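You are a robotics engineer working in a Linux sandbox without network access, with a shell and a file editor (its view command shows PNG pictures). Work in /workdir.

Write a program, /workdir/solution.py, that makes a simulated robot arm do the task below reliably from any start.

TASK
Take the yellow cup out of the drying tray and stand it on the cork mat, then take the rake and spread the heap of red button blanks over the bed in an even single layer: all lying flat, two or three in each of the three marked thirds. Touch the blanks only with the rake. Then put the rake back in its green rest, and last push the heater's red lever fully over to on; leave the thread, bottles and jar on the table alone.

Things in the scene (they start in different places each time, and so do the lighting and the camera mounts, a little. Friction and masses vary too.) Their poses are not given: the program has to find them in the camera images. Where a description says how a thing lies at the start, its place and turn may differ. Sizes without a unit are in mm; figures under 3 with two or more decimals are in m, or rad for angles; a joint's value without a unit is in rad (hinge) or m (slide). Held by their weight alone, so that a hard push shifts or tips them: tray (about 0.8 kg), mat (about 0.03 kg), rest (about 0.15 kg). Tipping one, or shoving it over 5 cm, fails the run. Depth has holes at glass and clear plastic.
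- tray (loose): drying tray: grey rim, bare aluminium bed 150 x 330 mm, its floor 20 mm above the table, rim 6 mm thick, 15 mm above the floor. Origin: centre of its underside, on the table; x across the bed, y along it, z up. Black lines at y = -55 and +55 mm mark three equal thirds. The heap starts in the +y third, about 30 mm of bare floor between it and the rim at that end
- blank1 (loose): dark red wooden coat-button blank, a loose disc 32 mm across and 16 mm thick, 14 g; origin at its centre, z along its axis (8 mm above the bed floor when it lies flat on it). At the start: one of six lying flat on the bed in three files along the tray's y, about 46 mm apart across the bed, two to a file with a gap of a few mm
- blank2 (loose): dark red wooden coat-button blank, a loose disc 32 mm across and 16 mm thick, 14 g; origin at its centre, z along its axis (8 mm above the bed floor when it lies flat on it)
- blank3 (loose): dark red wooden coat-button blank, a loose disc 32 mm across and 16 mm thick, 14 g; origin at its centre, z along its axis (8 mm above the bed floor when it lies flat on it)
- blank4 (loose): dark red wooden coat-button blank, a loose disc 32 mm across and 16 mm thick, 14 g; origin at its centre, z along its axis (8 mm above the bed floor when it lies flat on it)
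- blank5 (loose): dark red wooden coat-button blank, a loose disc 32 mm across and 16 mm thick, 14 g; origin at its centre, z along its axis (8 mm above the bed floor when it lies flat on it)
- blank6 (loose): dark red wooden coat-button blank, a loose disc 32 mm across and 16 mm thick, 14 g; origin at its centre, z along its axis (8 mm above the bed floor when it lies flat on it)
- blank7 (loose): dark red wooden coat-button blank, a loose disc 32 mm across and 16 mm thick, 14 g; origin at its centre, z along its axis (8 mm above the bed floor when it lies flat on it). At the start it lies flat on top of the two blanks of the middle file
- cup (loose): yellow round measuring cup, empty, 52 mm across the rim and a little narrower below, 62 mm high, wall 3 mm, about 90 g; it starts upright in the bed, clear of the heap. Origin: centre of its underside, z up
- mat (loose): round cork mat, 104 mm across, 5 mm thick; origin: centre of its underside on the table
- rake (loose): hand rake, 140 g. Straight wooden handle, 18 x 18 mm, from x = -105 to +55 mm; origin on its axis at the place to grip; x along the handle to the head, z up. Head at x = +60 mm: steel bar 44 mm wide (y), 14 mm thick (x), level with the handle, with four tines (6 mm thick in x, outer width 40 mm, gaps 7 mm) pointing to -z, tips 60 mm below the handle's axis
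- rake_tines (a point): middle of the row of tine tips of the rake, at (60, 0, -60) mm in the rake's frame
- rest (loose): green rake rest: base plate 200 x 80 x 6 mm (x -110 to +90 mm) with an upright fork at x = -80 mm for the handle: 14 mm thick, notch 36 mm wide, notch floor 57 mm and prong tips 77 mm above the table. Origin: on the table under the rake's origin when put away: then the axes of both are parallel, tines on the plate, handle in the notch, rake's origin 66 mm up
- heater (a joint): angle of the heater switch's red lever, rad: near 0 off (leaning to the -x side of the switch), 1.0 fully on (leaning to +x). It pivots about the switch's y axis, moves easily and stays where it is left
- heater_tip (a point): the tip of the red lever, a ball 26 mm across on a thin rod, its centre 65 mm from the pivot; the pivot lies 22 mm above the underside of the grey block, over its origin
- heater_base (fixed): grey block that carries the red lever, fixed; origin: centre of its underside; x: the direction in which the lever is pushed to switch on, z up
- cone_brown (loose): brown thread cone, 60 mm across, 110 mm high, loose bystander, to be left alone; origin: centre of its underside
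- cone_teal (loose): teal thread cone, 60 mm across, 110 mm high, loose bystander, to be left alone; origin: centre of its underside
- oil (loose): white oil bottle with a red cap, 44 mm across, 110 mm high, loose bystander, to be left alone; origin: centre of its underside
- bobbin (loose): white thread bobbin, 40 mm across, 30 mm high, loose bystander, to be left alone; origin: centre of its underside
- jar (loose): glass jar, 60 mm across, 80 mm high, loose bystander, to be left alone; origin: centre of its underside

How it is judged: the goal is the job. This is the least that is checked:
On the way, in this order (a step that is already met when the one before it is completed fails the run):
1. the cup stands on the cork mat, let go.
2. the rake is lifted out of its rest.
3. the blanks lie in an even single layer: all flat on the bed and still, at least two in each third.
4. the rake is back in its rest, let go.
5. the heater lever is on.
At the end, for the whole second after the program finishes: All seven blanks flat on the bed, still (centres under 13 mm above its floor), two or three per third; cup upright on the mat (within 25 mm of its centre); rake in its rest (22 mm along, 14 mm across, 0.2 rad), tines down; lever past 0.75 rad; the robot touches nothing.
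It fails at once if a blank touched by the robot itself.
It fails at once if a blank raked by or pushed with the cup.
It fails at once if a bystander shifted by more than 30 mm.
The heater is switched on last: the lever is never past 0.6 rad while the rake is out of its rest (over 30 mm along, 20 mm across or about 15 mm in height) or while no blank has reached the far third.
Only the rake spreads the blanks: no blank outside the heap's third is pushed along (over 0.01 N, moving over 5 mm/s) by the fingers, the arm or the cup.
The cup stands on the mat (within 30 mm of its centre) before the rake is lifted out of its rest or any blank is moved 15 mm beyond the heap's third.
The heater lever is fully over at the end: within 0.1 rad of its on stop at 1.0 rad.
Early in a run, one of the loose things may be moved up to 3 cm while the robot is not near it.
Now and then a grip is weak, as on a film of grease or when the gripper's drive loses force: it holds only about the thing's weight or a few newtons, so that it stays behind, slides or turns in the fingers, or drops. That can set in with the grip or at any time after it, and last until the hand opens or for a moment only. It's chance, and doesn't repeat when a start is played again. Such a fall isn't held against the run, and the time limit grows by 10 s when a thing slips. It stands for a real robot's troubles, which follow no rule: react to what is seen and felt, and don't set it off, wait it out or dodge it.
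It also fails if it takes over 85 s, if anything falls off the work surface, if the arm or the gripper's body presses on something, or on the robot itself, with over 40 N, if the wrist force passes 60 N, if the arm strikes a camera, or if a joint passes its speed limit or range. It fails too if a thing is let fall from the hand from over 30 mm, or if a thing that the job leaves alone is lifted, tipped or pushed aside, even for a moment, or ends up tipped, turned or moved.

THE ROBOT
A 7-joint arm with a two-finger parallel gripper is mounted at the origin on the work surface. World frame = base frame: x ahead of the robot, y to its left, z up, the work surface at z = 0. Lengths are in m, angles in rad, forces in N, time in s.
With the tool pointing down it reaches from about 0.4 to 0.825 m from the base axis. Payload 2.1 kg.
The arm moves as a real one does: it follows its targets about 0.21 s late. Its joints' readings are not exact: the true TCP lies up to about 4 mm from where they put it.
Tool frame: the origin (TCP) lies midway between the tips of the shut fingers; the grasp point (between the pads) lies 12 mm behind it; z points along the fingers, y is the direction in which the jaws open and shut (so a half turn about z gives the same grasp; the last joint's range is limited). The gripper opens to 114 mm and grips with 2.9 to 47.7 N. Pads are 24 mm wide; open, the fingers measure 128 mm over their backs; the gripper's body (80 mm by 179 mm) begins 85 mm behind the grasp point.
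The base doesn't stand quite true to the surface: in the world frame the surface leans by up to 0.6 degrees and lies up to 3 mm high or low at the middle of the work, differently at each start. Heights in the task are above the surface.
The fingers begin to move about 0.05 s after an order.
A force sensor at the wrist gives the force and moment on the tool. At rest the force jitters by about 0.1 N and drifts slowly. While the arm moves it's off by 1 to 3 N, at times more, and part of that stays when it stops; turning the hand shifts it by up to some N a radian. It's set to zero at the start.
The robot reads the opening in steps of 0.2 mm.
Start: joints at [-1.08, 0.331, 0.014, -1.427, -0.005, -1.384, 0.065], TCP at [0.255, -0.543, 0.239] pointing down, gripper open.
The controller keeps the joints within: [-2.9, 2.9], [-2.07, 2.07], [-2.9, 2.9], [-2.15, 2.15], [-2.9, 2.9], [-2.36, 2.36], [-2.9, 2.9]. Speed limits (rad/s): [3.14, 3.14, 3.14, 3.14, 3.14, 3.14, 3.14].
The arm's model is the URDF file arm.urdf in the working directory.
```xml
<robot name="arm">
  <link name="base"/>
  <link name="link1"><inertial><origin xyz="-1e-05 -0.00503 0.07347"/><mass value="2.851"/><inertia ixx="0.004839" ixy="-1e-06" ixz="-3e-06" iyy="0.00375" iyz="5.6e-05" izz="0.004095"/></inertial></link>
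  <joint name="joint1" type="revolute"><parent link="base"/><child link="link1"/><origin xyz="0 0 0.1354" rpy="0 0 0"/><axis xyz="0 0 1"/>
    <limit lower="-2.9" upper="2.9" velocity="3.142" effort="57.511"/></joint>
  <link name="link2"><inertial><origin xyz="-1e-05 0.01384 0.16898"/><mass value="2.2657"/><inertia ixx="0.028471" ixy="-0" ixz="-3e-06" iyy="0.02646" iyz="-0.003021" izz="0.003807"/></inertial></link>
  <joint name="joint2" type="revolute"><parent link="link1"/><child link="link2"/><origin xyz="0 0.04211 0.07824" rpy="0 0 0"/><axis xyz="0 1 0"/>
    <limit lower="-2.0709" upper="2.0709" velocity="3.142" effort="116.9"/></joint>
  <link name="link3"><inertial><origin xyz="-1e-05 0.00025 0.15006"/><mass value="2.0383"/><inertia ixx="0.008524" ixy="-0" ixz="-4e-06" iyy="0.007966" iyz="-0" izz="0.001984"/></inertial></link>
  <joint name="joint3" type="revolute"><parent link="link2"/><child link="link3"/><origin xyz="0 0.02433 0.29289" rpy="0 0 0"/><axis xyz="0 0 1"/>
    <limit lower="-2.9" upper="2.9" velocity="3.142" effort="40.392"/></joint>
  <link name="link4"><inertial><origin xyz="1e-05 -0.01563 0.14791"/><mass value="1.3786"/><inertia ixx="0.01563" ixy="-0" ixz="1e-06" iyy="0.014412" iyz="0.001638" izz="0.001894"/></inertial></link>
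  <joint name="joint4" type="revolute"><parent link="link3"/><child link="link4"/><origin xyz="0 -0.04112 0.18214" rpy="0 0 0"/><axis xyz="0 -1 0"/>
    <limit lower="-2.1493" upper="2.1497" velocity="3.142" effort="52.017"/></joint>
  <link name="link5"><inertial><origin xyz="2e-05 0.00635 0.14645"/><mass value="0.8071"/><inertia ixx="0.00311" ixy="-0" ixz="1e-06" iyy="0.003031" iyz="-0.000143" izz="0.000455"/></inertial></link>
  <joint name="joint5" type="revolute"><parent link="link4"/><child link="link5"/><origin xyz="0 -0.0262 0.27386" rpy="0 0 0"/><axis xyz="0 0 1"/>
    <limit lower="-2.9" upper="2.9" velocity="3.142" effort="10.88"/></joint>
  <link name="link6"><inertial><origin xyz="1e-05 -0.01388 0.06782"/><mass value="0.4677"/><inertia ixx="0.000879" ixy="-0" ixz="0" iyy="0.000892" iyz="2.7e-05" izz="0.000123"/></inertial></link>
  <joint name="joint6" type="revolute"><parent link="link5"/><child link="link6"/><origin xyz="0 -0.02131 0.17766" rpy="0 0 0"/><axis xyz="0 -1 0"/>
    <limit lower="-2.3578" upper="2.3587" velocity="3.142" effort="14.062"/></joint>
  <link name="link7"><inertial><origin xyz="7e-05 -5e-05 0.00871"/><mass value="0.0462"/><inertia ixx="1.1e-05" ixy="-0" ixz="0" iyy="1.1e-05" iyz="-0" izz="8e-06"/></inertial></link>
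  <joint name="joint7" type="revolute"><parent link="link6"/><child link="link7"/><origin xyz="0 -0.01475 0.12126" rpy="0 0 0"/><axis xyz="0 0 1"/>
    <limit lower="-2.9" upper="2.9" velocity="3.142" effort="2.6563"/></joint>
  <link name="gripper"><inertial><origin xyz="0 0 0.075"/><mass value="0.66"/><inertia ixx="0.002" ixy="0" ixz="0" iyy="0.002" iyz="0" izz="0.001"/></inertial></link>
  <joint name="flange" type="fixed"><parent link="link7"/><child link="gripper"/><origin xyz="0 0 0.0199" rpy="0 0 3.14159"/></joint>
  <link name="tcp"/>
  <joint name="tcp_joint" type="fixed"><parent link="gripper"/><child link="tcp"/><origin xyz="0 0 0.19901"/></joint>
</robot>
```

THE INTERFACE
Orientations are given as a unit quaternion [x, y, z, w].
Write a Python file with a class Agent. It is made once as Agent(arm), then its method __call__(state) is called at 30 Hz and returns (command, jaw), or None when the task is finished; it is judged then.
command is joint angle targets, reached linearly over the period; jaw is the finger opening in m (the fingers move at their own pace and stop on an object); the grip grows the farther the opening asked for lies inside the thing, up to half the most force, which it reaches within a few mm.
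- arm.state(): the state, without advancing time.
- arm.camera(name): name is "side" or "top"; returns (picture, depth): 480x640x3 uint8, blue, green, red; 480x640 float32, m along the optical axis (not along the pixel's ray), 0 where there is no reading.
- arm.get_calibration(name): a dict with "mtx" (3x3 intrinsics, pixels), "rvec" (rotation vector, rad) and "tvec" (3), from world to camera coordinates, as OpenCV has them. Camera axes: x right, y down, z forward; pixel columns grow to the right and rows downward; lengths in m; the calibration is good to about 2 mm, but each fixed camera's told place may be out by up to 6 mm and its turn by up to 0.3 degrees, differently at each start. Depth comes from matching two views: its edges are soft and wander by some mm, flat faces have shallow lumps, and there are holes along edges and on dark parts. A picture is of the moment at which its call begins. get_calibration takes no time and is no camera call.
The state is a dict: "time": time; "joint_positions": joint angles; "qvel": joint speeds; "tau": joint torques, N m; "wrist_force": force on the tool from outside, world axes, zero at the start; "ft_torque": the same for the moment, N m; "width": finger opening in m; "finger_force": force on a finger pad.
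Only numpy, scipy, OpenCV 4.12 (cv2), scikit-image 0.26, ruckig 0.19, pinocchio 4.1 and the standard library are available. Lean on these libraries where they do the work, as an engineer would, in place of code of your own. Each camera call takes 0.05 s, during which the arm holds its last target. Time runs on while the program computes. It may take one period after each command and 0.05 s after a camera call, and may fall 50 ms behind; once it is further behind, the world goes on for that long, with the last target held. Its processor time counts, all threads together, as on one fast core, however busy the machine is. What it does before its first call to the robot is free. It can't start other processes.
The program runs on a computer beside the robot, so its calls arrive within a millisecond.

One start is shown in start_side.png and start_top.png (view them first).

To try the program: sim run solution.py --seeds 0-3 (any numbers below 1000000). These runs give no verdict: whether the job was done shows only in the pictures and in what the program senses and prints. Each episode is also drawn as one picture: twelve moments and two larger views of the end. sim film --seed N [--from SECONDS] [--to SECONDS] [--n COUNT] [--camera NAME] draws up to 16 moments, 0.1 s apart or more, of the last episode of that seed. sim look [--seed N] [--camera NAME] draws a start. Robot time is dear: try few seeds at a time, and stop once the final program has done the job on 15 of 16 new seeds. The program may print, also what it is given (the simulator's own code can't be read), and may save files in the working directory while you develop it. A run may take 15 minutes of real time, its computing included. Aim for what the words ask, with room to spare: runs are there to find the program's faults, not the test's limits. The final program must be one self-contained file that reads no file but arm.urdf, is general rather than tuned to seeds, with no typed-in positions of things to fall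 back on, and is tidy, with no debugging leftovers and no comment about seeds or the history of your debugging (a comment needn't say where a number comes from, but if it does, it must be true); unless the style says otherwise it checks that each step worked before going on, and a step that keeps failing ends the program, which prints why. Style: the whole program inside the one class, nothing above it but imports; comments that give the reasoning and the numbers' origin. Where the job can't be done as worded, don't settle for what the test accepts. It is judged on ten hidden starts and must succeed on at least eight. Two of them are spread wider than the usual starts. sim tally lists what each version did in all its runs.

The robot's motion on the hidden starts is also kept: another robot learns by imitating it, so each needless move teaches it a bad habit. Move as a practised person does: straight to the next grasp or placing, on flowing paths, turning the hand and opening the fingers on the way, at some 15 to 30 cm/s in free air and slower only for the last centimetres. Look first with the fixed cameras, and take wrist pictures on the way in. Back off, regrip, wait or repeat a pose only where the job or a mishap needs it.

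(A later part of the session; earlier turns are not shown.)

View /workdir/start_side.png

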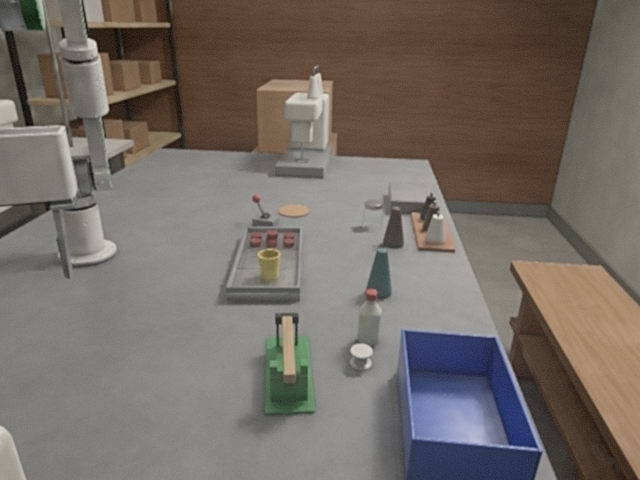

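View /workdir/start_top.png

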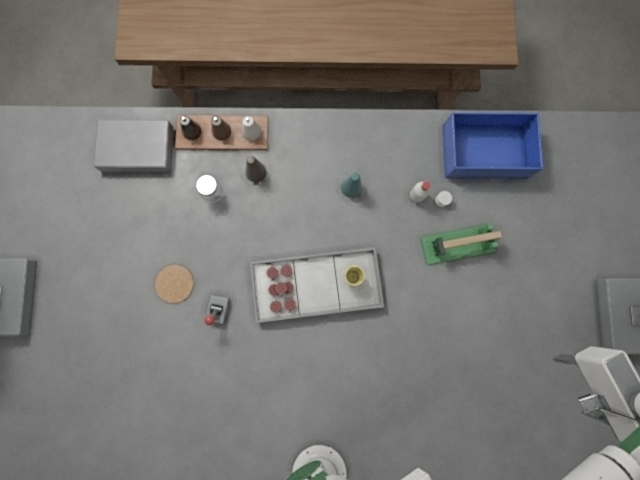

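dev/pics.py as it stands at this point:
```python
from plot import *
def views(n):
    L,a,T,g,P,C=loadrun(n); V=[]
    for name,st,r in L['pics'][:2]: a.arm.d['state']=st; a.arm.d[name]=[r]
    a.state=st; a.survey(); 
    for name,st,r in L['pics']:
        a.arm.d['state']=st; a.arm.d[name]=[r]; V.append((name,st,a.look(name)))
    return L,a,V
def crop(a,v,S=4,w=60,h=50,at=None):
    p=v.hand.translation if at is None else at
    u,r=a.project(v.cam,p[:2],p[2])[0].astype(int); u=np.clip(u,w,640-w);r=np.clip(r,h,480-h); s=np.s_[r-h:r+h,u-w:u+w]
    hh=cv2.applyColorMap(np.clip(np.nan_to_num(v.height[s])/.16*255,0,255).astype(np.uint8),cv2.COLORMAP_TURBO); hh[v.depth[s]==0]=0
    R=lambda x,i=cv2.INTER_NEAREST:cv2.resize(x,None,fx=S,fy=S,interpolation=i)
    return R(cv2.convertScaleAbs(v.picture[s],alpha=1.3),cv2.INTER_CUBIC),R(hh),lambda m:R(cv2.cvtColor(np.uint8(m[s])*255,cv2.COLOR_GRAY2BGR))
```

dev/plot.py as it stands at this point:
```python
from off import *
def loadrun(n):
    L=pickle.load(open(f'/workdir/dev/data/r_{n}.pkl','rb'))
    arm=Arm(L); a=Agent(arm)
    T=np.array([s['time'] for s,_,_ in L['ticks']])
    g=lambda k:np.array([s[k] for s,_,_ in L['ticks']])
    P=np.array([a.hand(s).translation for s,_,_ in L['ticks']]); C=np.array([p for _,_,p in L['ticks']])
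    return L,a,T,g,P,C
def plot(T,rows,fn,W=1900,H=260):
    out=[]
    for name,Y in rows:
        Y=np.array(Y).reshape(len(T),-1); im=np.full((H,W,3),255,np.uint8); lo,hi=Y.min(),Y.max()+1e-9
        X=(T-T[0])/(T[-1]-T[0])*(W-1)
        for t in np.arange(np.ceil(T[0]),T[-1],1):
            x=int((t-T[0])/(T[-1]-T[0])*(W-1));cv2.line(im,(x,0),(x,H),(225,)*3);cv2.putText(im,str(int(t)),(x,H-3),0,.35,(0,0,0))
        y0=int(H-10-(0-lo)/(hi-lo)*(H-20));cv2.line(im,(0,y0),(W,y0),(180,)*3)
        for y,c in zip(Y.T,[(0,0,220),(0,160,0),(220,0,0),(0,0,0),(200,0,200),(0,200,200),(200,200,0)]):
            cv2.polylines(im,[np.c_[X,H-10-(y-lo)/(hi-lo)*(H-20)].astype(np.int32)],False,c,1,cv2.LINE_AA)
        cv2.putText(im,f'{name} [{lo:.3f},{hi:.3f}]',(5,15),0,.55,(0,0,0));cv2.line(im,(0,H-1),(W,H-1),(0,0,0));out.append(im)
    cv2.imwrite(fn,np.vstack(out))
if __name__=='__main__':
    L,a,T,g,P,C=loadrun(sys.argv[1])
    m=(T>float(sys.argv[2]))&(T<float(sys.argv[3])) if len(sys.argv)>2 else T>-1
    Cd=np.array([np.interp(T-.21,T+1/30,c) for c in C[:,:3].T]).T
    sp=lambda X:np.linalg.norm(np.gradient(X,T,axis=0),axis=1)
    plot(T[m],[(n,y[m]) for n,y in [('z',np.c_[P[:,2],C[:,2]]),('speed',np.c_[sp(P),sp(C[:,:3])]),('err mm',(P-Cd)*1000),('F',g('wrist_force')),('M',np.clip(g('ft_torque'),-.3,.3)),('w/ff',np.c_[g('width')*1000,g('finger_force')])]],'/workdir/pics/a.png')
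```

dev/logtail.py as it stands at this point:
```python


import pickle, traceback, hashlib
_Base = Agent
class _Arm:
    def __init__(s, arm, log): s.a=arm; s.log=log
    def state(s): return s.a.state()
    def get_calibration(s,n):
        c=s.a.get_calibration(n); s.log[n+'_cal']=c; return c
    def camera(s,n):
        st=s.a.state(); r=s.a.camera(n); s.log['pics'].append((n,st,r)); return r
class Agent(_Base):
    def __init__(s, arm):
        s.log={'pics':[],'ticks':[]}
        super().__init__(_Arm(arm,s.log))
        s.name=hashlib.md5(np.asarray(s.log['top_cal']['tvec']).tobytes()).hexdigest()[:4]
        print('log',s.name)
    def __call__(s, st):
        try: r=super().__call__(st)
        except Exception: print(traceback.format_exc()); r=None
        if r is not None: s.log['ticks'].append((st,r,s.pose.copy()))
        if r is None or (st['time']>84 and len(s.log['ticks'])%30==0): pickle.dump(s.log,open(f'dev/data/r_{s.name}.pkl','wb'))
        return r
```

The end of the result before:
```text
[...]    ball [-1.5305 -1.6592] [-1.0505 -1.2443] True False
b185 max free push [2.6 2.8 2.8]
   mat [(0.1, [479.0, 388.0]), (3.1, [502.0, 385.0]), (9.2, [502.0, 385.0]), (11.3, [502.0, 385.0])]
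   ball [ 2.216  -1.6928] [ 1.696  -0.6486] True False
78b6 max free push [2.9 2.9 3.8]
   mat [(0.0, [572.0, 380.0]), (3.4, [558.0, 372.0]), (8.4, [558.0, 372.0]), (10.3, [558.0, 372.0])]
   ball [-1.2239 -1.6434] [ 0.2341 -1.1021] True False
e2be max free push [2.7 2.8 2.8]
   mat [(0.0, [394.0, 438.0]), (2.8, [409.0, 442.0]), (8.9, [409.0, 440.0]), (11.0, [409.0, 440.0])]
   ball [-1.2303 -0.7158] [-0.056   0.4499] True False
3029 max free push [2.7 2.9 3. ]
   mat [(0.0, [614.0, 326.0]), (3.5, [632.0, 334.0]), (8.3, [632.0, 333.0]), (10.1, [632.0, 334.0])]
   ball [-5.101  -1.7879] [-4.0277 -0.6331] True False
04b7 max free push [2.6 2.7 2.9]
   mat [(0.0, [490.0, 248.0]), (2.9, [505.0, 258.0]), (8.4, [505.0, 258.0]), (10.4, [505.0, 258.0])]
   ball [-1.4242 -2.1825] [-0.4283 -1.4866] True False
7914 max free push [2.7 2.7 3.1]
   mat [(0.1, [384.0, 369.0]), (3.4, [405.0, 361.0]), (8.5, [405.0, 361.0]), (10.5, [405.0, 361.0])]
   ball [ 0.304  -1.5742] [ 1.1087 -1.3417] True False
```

```bash
cd /workdir; cat > dev/inject.py <<'E'

_Logged=Agent
class Agent(_Logged):
    def __init__(s,arm):
        super().__init__(arm); s.faults=list(FAULTS.get(s.name,[])); s.t0=None; s.until=-1; s.w=0
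        if s.name in SLOW:
            hs=s.heap_strokes
            def slow(f,r):
                S=hs(f,r)
                if S and not getattr(s,'slowed',0): S[0].speed=.04; S[0].points[-1,1]=SLOW[s.name]; s.slowed=1
                return S
            s.heap_strokes=slow
    def __call__(s,st):
        r=super().__call__(st)
        if r is None: return r
        if s.held is None: s.t0=None
        elif s.t0 is None: s.t0=st['time']
        if s.faults and s.held is not None and s.held.name==s.faults[0][0] and st['time']-s.t0>s.faults[0][1]:
            f=s.faults.pop(0); s.until=st['time']+f[2]; s.w=st['width']+.003; print(f"{st['time']:.1f} INJECT",f)
        return (r[0],s.w) if st['time']<s.until else r
E
mk(){ (cat solution.py dev/logtail.py; echo "$1"; cat dev/inject.py) > dev/faulty.py; }
mk "FAULTS={'2e0f':[('cup',.3,.3),('rake',4.0,.4)],'e94e':[('rake',1.2,.4)],'04b7':[('cup',.9,.06),('rake',.9,.06)],'a9ea':[('cup',1.7,.3)]}; SLOW={'a9ea':.06,'04b7':.06}"
sim run dev/faulty.py --seeds 0-2; sim run dev/faulty.py --seeds 4
```

```text
seed 0: stopped at 54.65 s: the program stopped with an error, or used up its computing time (54.65 s, 0.05 s of it while the program computed)
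  peaks (forces smoothed over 0.04 s; joint_speed as a share of its limit): {'wrist_N': 9.22, 'joint_speed': 0.26}
  printed:
    Traceback (most recent call last):
      File "/workdir/dev/faulty.py", line 1149, in __call__
        r=super().__call__(st)
      File "/workdir/dev/faulty.py", line 1133, in __call__
        if r is None or (st['time']>84 and len(s.log['ticks'])%30==0): pickle.dump(s.log,open(f'dev/data/r_{s.name}.pkl','wb'))
                                                                       ~~~~~~~~~~~^^^^^^^^^^^^^^^^^^^^^^^^^^^^^^^^^^^^^^^^^^^^^
    OSError: [Errno 27] File too large
    log 2e0f
    4.3 INJECT ('cup', 0.3, 0.3)
    4.8 s: the cup has slipped out of the fingers
    15.8 s: the rake has slipped out of the fingers
    24.1 INJECT ('rake', 4.0, 0.4)
    24.6 s: the rake has slipped out of the fingers
    36.1 s: touching up: [0, 1, 6] flat per third, 0 not flat
    42.2 s: touching up: [2, 1, 4] flat per third, 0 not flat
    47.9 s: blanks per third: [2, 3, 2]
    54.6 s: done
seed 1: ran (49.2 s, 0.1 s of it while the program computed)
  peaks (forces smoothed over 0.04 s; joint_speed as a share of its limit): {'wrist_N': 10.18, 'joint_speed': 0.22}
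  printed:
    log e94e
    4.6 s: the cup has slipped out of the fingers
    16.6 INJECT ('rake', 1.2, 0.4)
    17.0 s: the rake has moved in the fingers
    17.2 s: the rake has slipped out of the fingers
    40.2 s: blanks per third: [2, 3, 2]
    47.8 s: done
seed 2: ran (14.53 s)
  peaks (forces smoothed over 0.04 s; joint_speed as a share of its limit): {'wrist_N': 8.52, 'joint_speed': 0.26}
  printed:
    log 04b7
    4.3 INJECT ('cup', 0.9, 0.06)
    4.5 s: the cup has slipped out of the fingers
    7.2 s: the cup has been moved
    13.2 s: stopped: the cup lies on its side
seed 0 drawn, picture: /workdir/pics/film_22_0.png
seed 1 drawn, picture: /workdir/pics/film_22_1.png
seed 2 drawn, picture: /workdir/pics/film_22_2.png
3 run
seed 4: ran (16.58 s)
  peaks (forces smoothed over 0.04 s; joint_speed as a share of its limit): {'wrist_N': 2.38, 'joint_speed': 0.26}
  printed:
    log a9ea
    5.1 INJECT ('cup', 1.7, 0.3)
    5.6 s: the cup has slipped out of the fingers
    9.4 s: the fingers missed the cup
    13.4 s: the fingers missed the cup
    15.2 s: stopped: the cup lies on its side
seed 4 drawn, picture: /workdir/pics/film_23_4.png
1 run
```

```bash
cd /workdir; sed -i "s/s.log\['pics'\].append((n,st,r))/s.log['pics'].append((n,st,r))/; s/pickle.dump(s.log,open(f'dev\/data\/r_{s.name}.pkl','wb'))/pickle.dump(dict(s.log,pics=[(n,t,(cv2.imencode('.png',p)[1],cv2.imencode('.png',np.uint16(np.clip(d*1e4,0,65000)))[1])) for n,t,(p,d) in s.log['pics']]),open(f'dev\/data\/r_{s.name}.pkl','wb'))/" dev/logtail.py
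python3 - <<'E'
s=open('/workdir/dev/plot.py').read()
s=s.replace("    arm=Arm(L)","    L['pics']=[(n,t,(p,d) if p.ndim==3 else (cv2.imdecode(p,1),np.float32(cv2.imdecode(d,-1))/1e4)) for n,t,(p,d) in L['pics']]\n    arm=Arm(L)")
open('/workdir/dev/plot.py','w').write(s)
E
cat > dev/t11.py <<'E'
from pics import *
rows=[]
for n in sys.argv[1:]:
    L,a,V=views(n); T=[]
    for name,st,v in V:
        if name=='top' and st['time']>4:
            c=a.find_cup(v); b=a.cup_blob(v,a.cup_hue)
            if c is None: continue
            print(n,round(st['time'],1),c,round(b.height,3),round(b.top,3),round(b.length,3),round(b.width,3))
            p,h,m=crop(a,v,6,26,26,np.r_[c.xy,.04]); T.append(np.vstack([p,h]))
    T=T[:6];T+=[T[0]*0]*(6-len(T)); rows.append(np.hstack(T))
cv2.imwrite('pics/a.png',np.vstack(rows))
E
python3 dev/t11.py 04b7 a9ea; sim film --seed 2 --from 4 --to 13 --n 16 --camera side;  sim film --seed 4 --from 4.8 --to 14 --n 16 --camera side
```

View /workdir/pics/a.png

```text
04b7 6.1 namespace(xy=array([ 0.3895, -0.0519]), base=np.float64(0.0), upright=np.True_) 0.034 0.047 0.076 0.058
04b7 10.3 namespace(xy=array([0.5084, 0.2377]), base=np.float64(0.005), upright=np.False_) 0.109 0.13 0.053 0.045
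04b7 13.2 namespace(xy=array([0.5222, 0.2528]), base=np.float64(0.005), upright=np.False_) 0.042 0.05 0.076 0.056
a9ea 7.4 namespace(xy=array([0.5333, 0.2669]), base=np.float64(0.0), upright=np.True_) 0.035 0.047 0.074 0.059
a9ea 9.1 namespace(xy=array([0.5335, 0.257 ]), base=np.float64(0.0), upright=np.True_) 0.036 0.06 0.08 0.042
a9ea 11.2 namespace(xy=array([0.5321, 0.2673]), base=np.float64(0.0), upright=np.True_) 0.035 0.047 0.072 0.059
a9ea 13.1 namespace(xy=array([0.5323, 0.2572]), base=np.float64(0.0), upright=np.False_) 0.038 0.078 0.078 0.042
a9ea 15.2 namespace(xy=array([0.5304, 0.2675]), base=np.float64(0.0), upright=np.False_) 0.036 0.048 0.073 0.058
picture: /workdir/pics/part_2_2.png
picture: /workdir/pics/part_3_4.png
```

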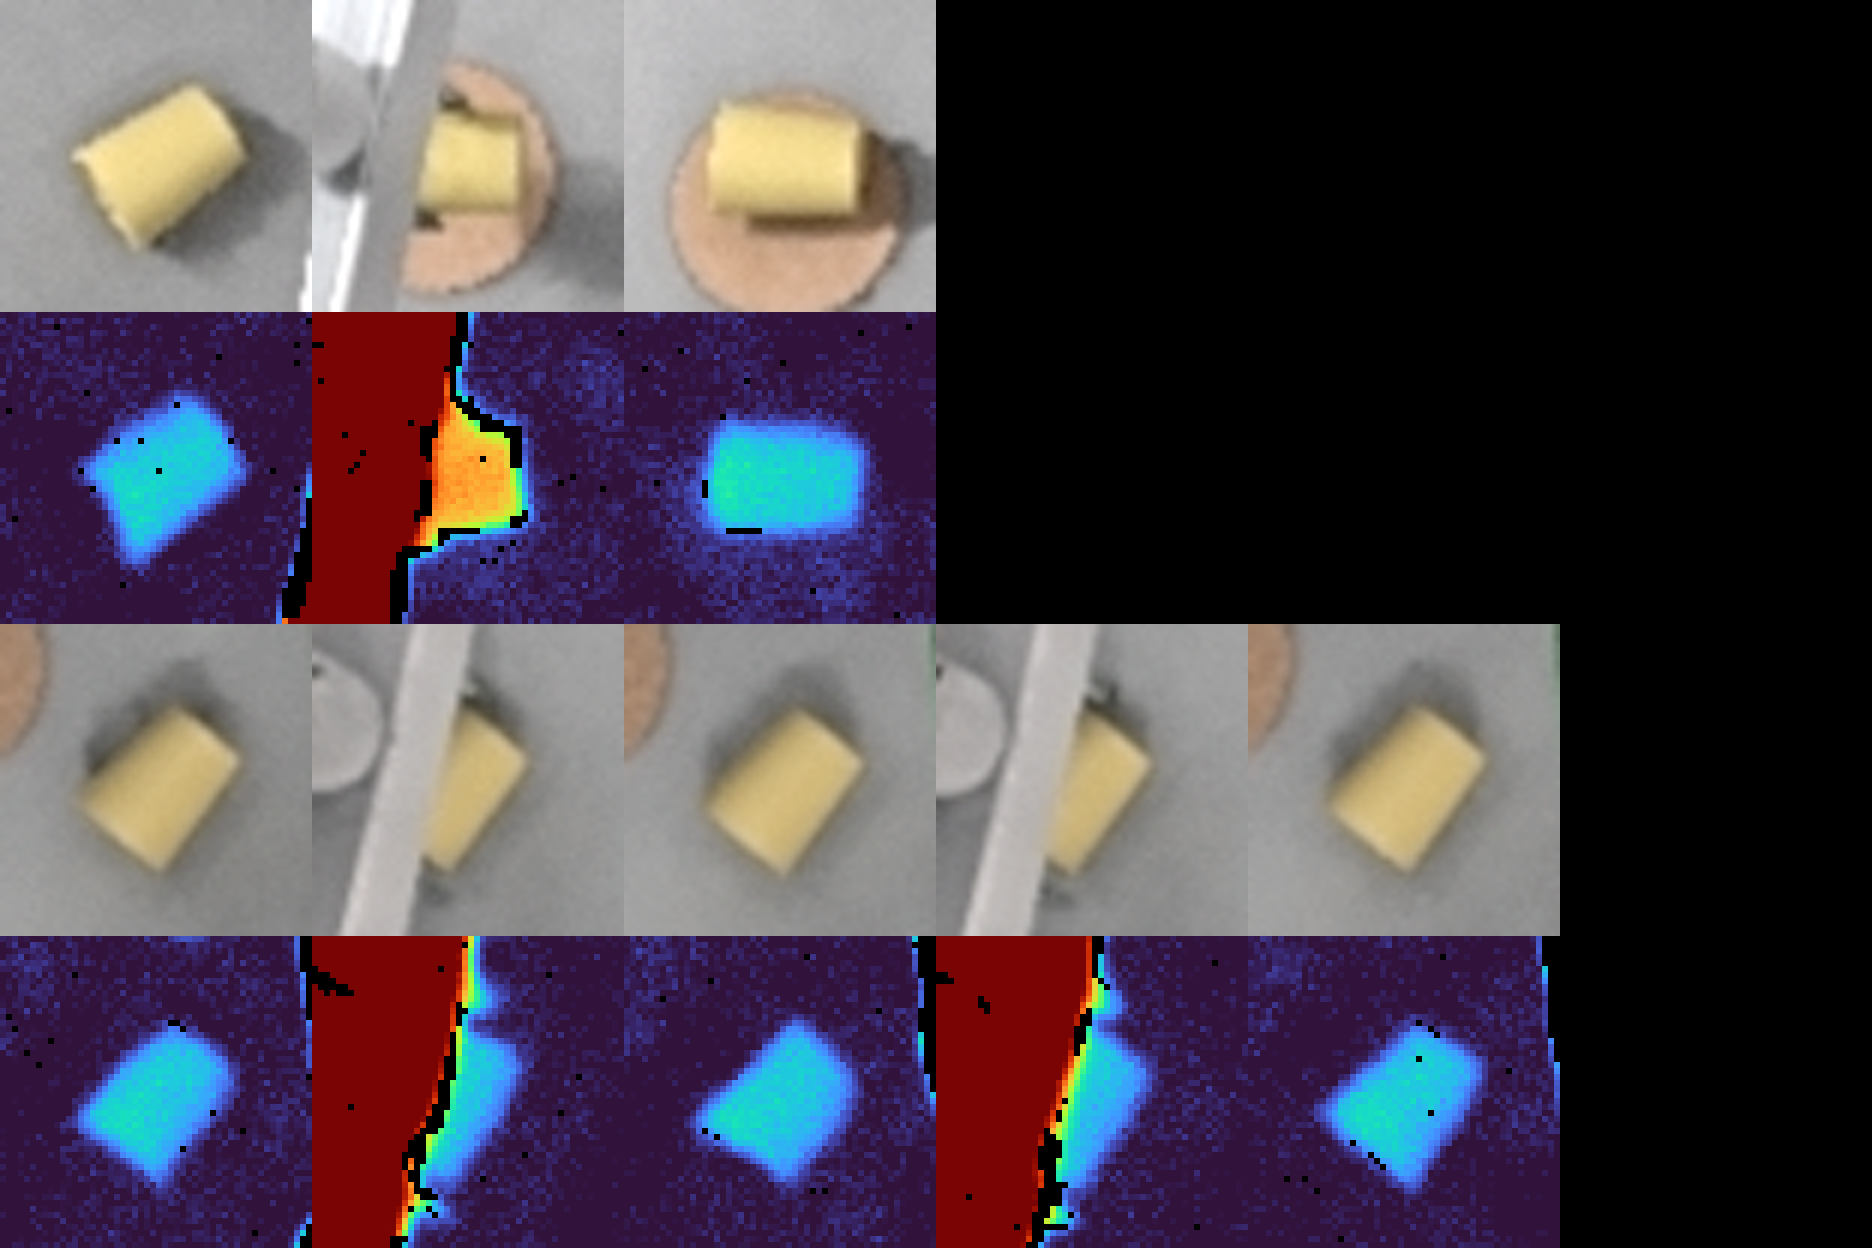

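```bash
cd /workdir; rm dev/data/r_2e0f.pkl; python3 - <<'E'
import sys; sys.path.insert(0,'dev')
from plot import *
L,a,T,g,P,C=loadrun('e94e')
for i in np.nonzero((T>3.7)&(T<4.8))[0]: print(round(T[i],2),round(P[i,2],4),round(g('width')[i],4),round(g('finger_force')[i],1),g('wrist_force')[i].round(1))
E
sim film --seed 0 --from 14.8 --to 36 --n 16 --camera side; sim film --seed 1 --from 16.5 --to 31 --n 16 --camera side
```

View /workdir/pics/part_4_0.png

View /workdir/pics/part_5_1.png

```text
3.72 0.0505 0.0899 0.0 [-0.4 -0.  -0.4]
3.8 0.0483 0.0855 0.0 [-0.2  0.1 -0.3]
3.83 0.0479 0.0816 0.0 [-0.6  0.2 -0.5]
3.87 0.0475 0.0776 0.0 [-0.7  0.1 -0.4]
3.9 0.0472 0.0732 0.0 [-0.9  0.1  0. ]
3.93 0.047 0.0687 0.0 [-0.8  0.1 -0.1]
3.97 0.0469 0.0643 0.0 [-0.5  0.  -0.1]
4.0 0.0467 0.0599 0.0 [-0.6  0.1  0. ]
4.03 0.0466 0.0555 0.5 [-0.5  0.3  0.7]
4.07 0.0465 0.0508 0.1 [-0.5  0.3  0.1]
4.1 0.0465 0.0487 23.8 [-0.4  0.2  0.2]
4.13 0.0465 0.0487 23.8 [-0.4  0.1  0.4]
4.17 0.0465 0.0487 23.8 [-0.7  0.1  0.3]
4.2 0.0465 0.0487 23.8 [-0.6 -0.   0.6]
4.23 0.0465 0.0487 23.8 [-0.5 -0.2  0.6]
4.27 0.0465 0.0487 17.9 [-0.2  0.5 -0.2]
4.3 0.0465 0.0492 5.7 [-0.2  0.1 -0.1]
4.33 0.0465 0.0494 3.5 [-0.4  0.1 -0.1]
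4.37 0.0469 0.0494 3.2 [ 1.2 -0.  -0.3]
4.4 0.0485 0.0494 3.1 [-0.6  0.2 -0.4]
4.43 0.0517 0.0494 3.1 [-0.4 -0.5 -1. ]
4.47 0.0562 0.0499 3.1 [-0.4  0.  -1.7]
4.5 0.0617 0.0503 3.0 [-0.9  0.3  0.2]
4.53 0.0679 0.0503 3.0 [ 0.2 -0.  -0.1]
4.57 0.0744 0.0503 3.0 [ 0.7 -0.3  0.1]
4.6 0.0807 0.0464 0.0 [ 0.8 -1.5  1.1]
4.63 0.0867 0.0405 0.0 [ 1.7 -0.8  0.3]
4.67 0.0922 0.0377 0.0 [ 0.6 -1.3 -0.8]
4.7 0.0976 0.0375 0.0 [ 0.6 -1.7 -1. ]
4.73 0.1027 0.0398 0.0 [ 0.6 -0.7  1.4]
4.77 0.1072 0.0433 0.0 [ 1.2 -0.7  0.6]
picture: /workdir/pics/part_4_0.png
picture: /workdir/pics/part_5_1.png
```

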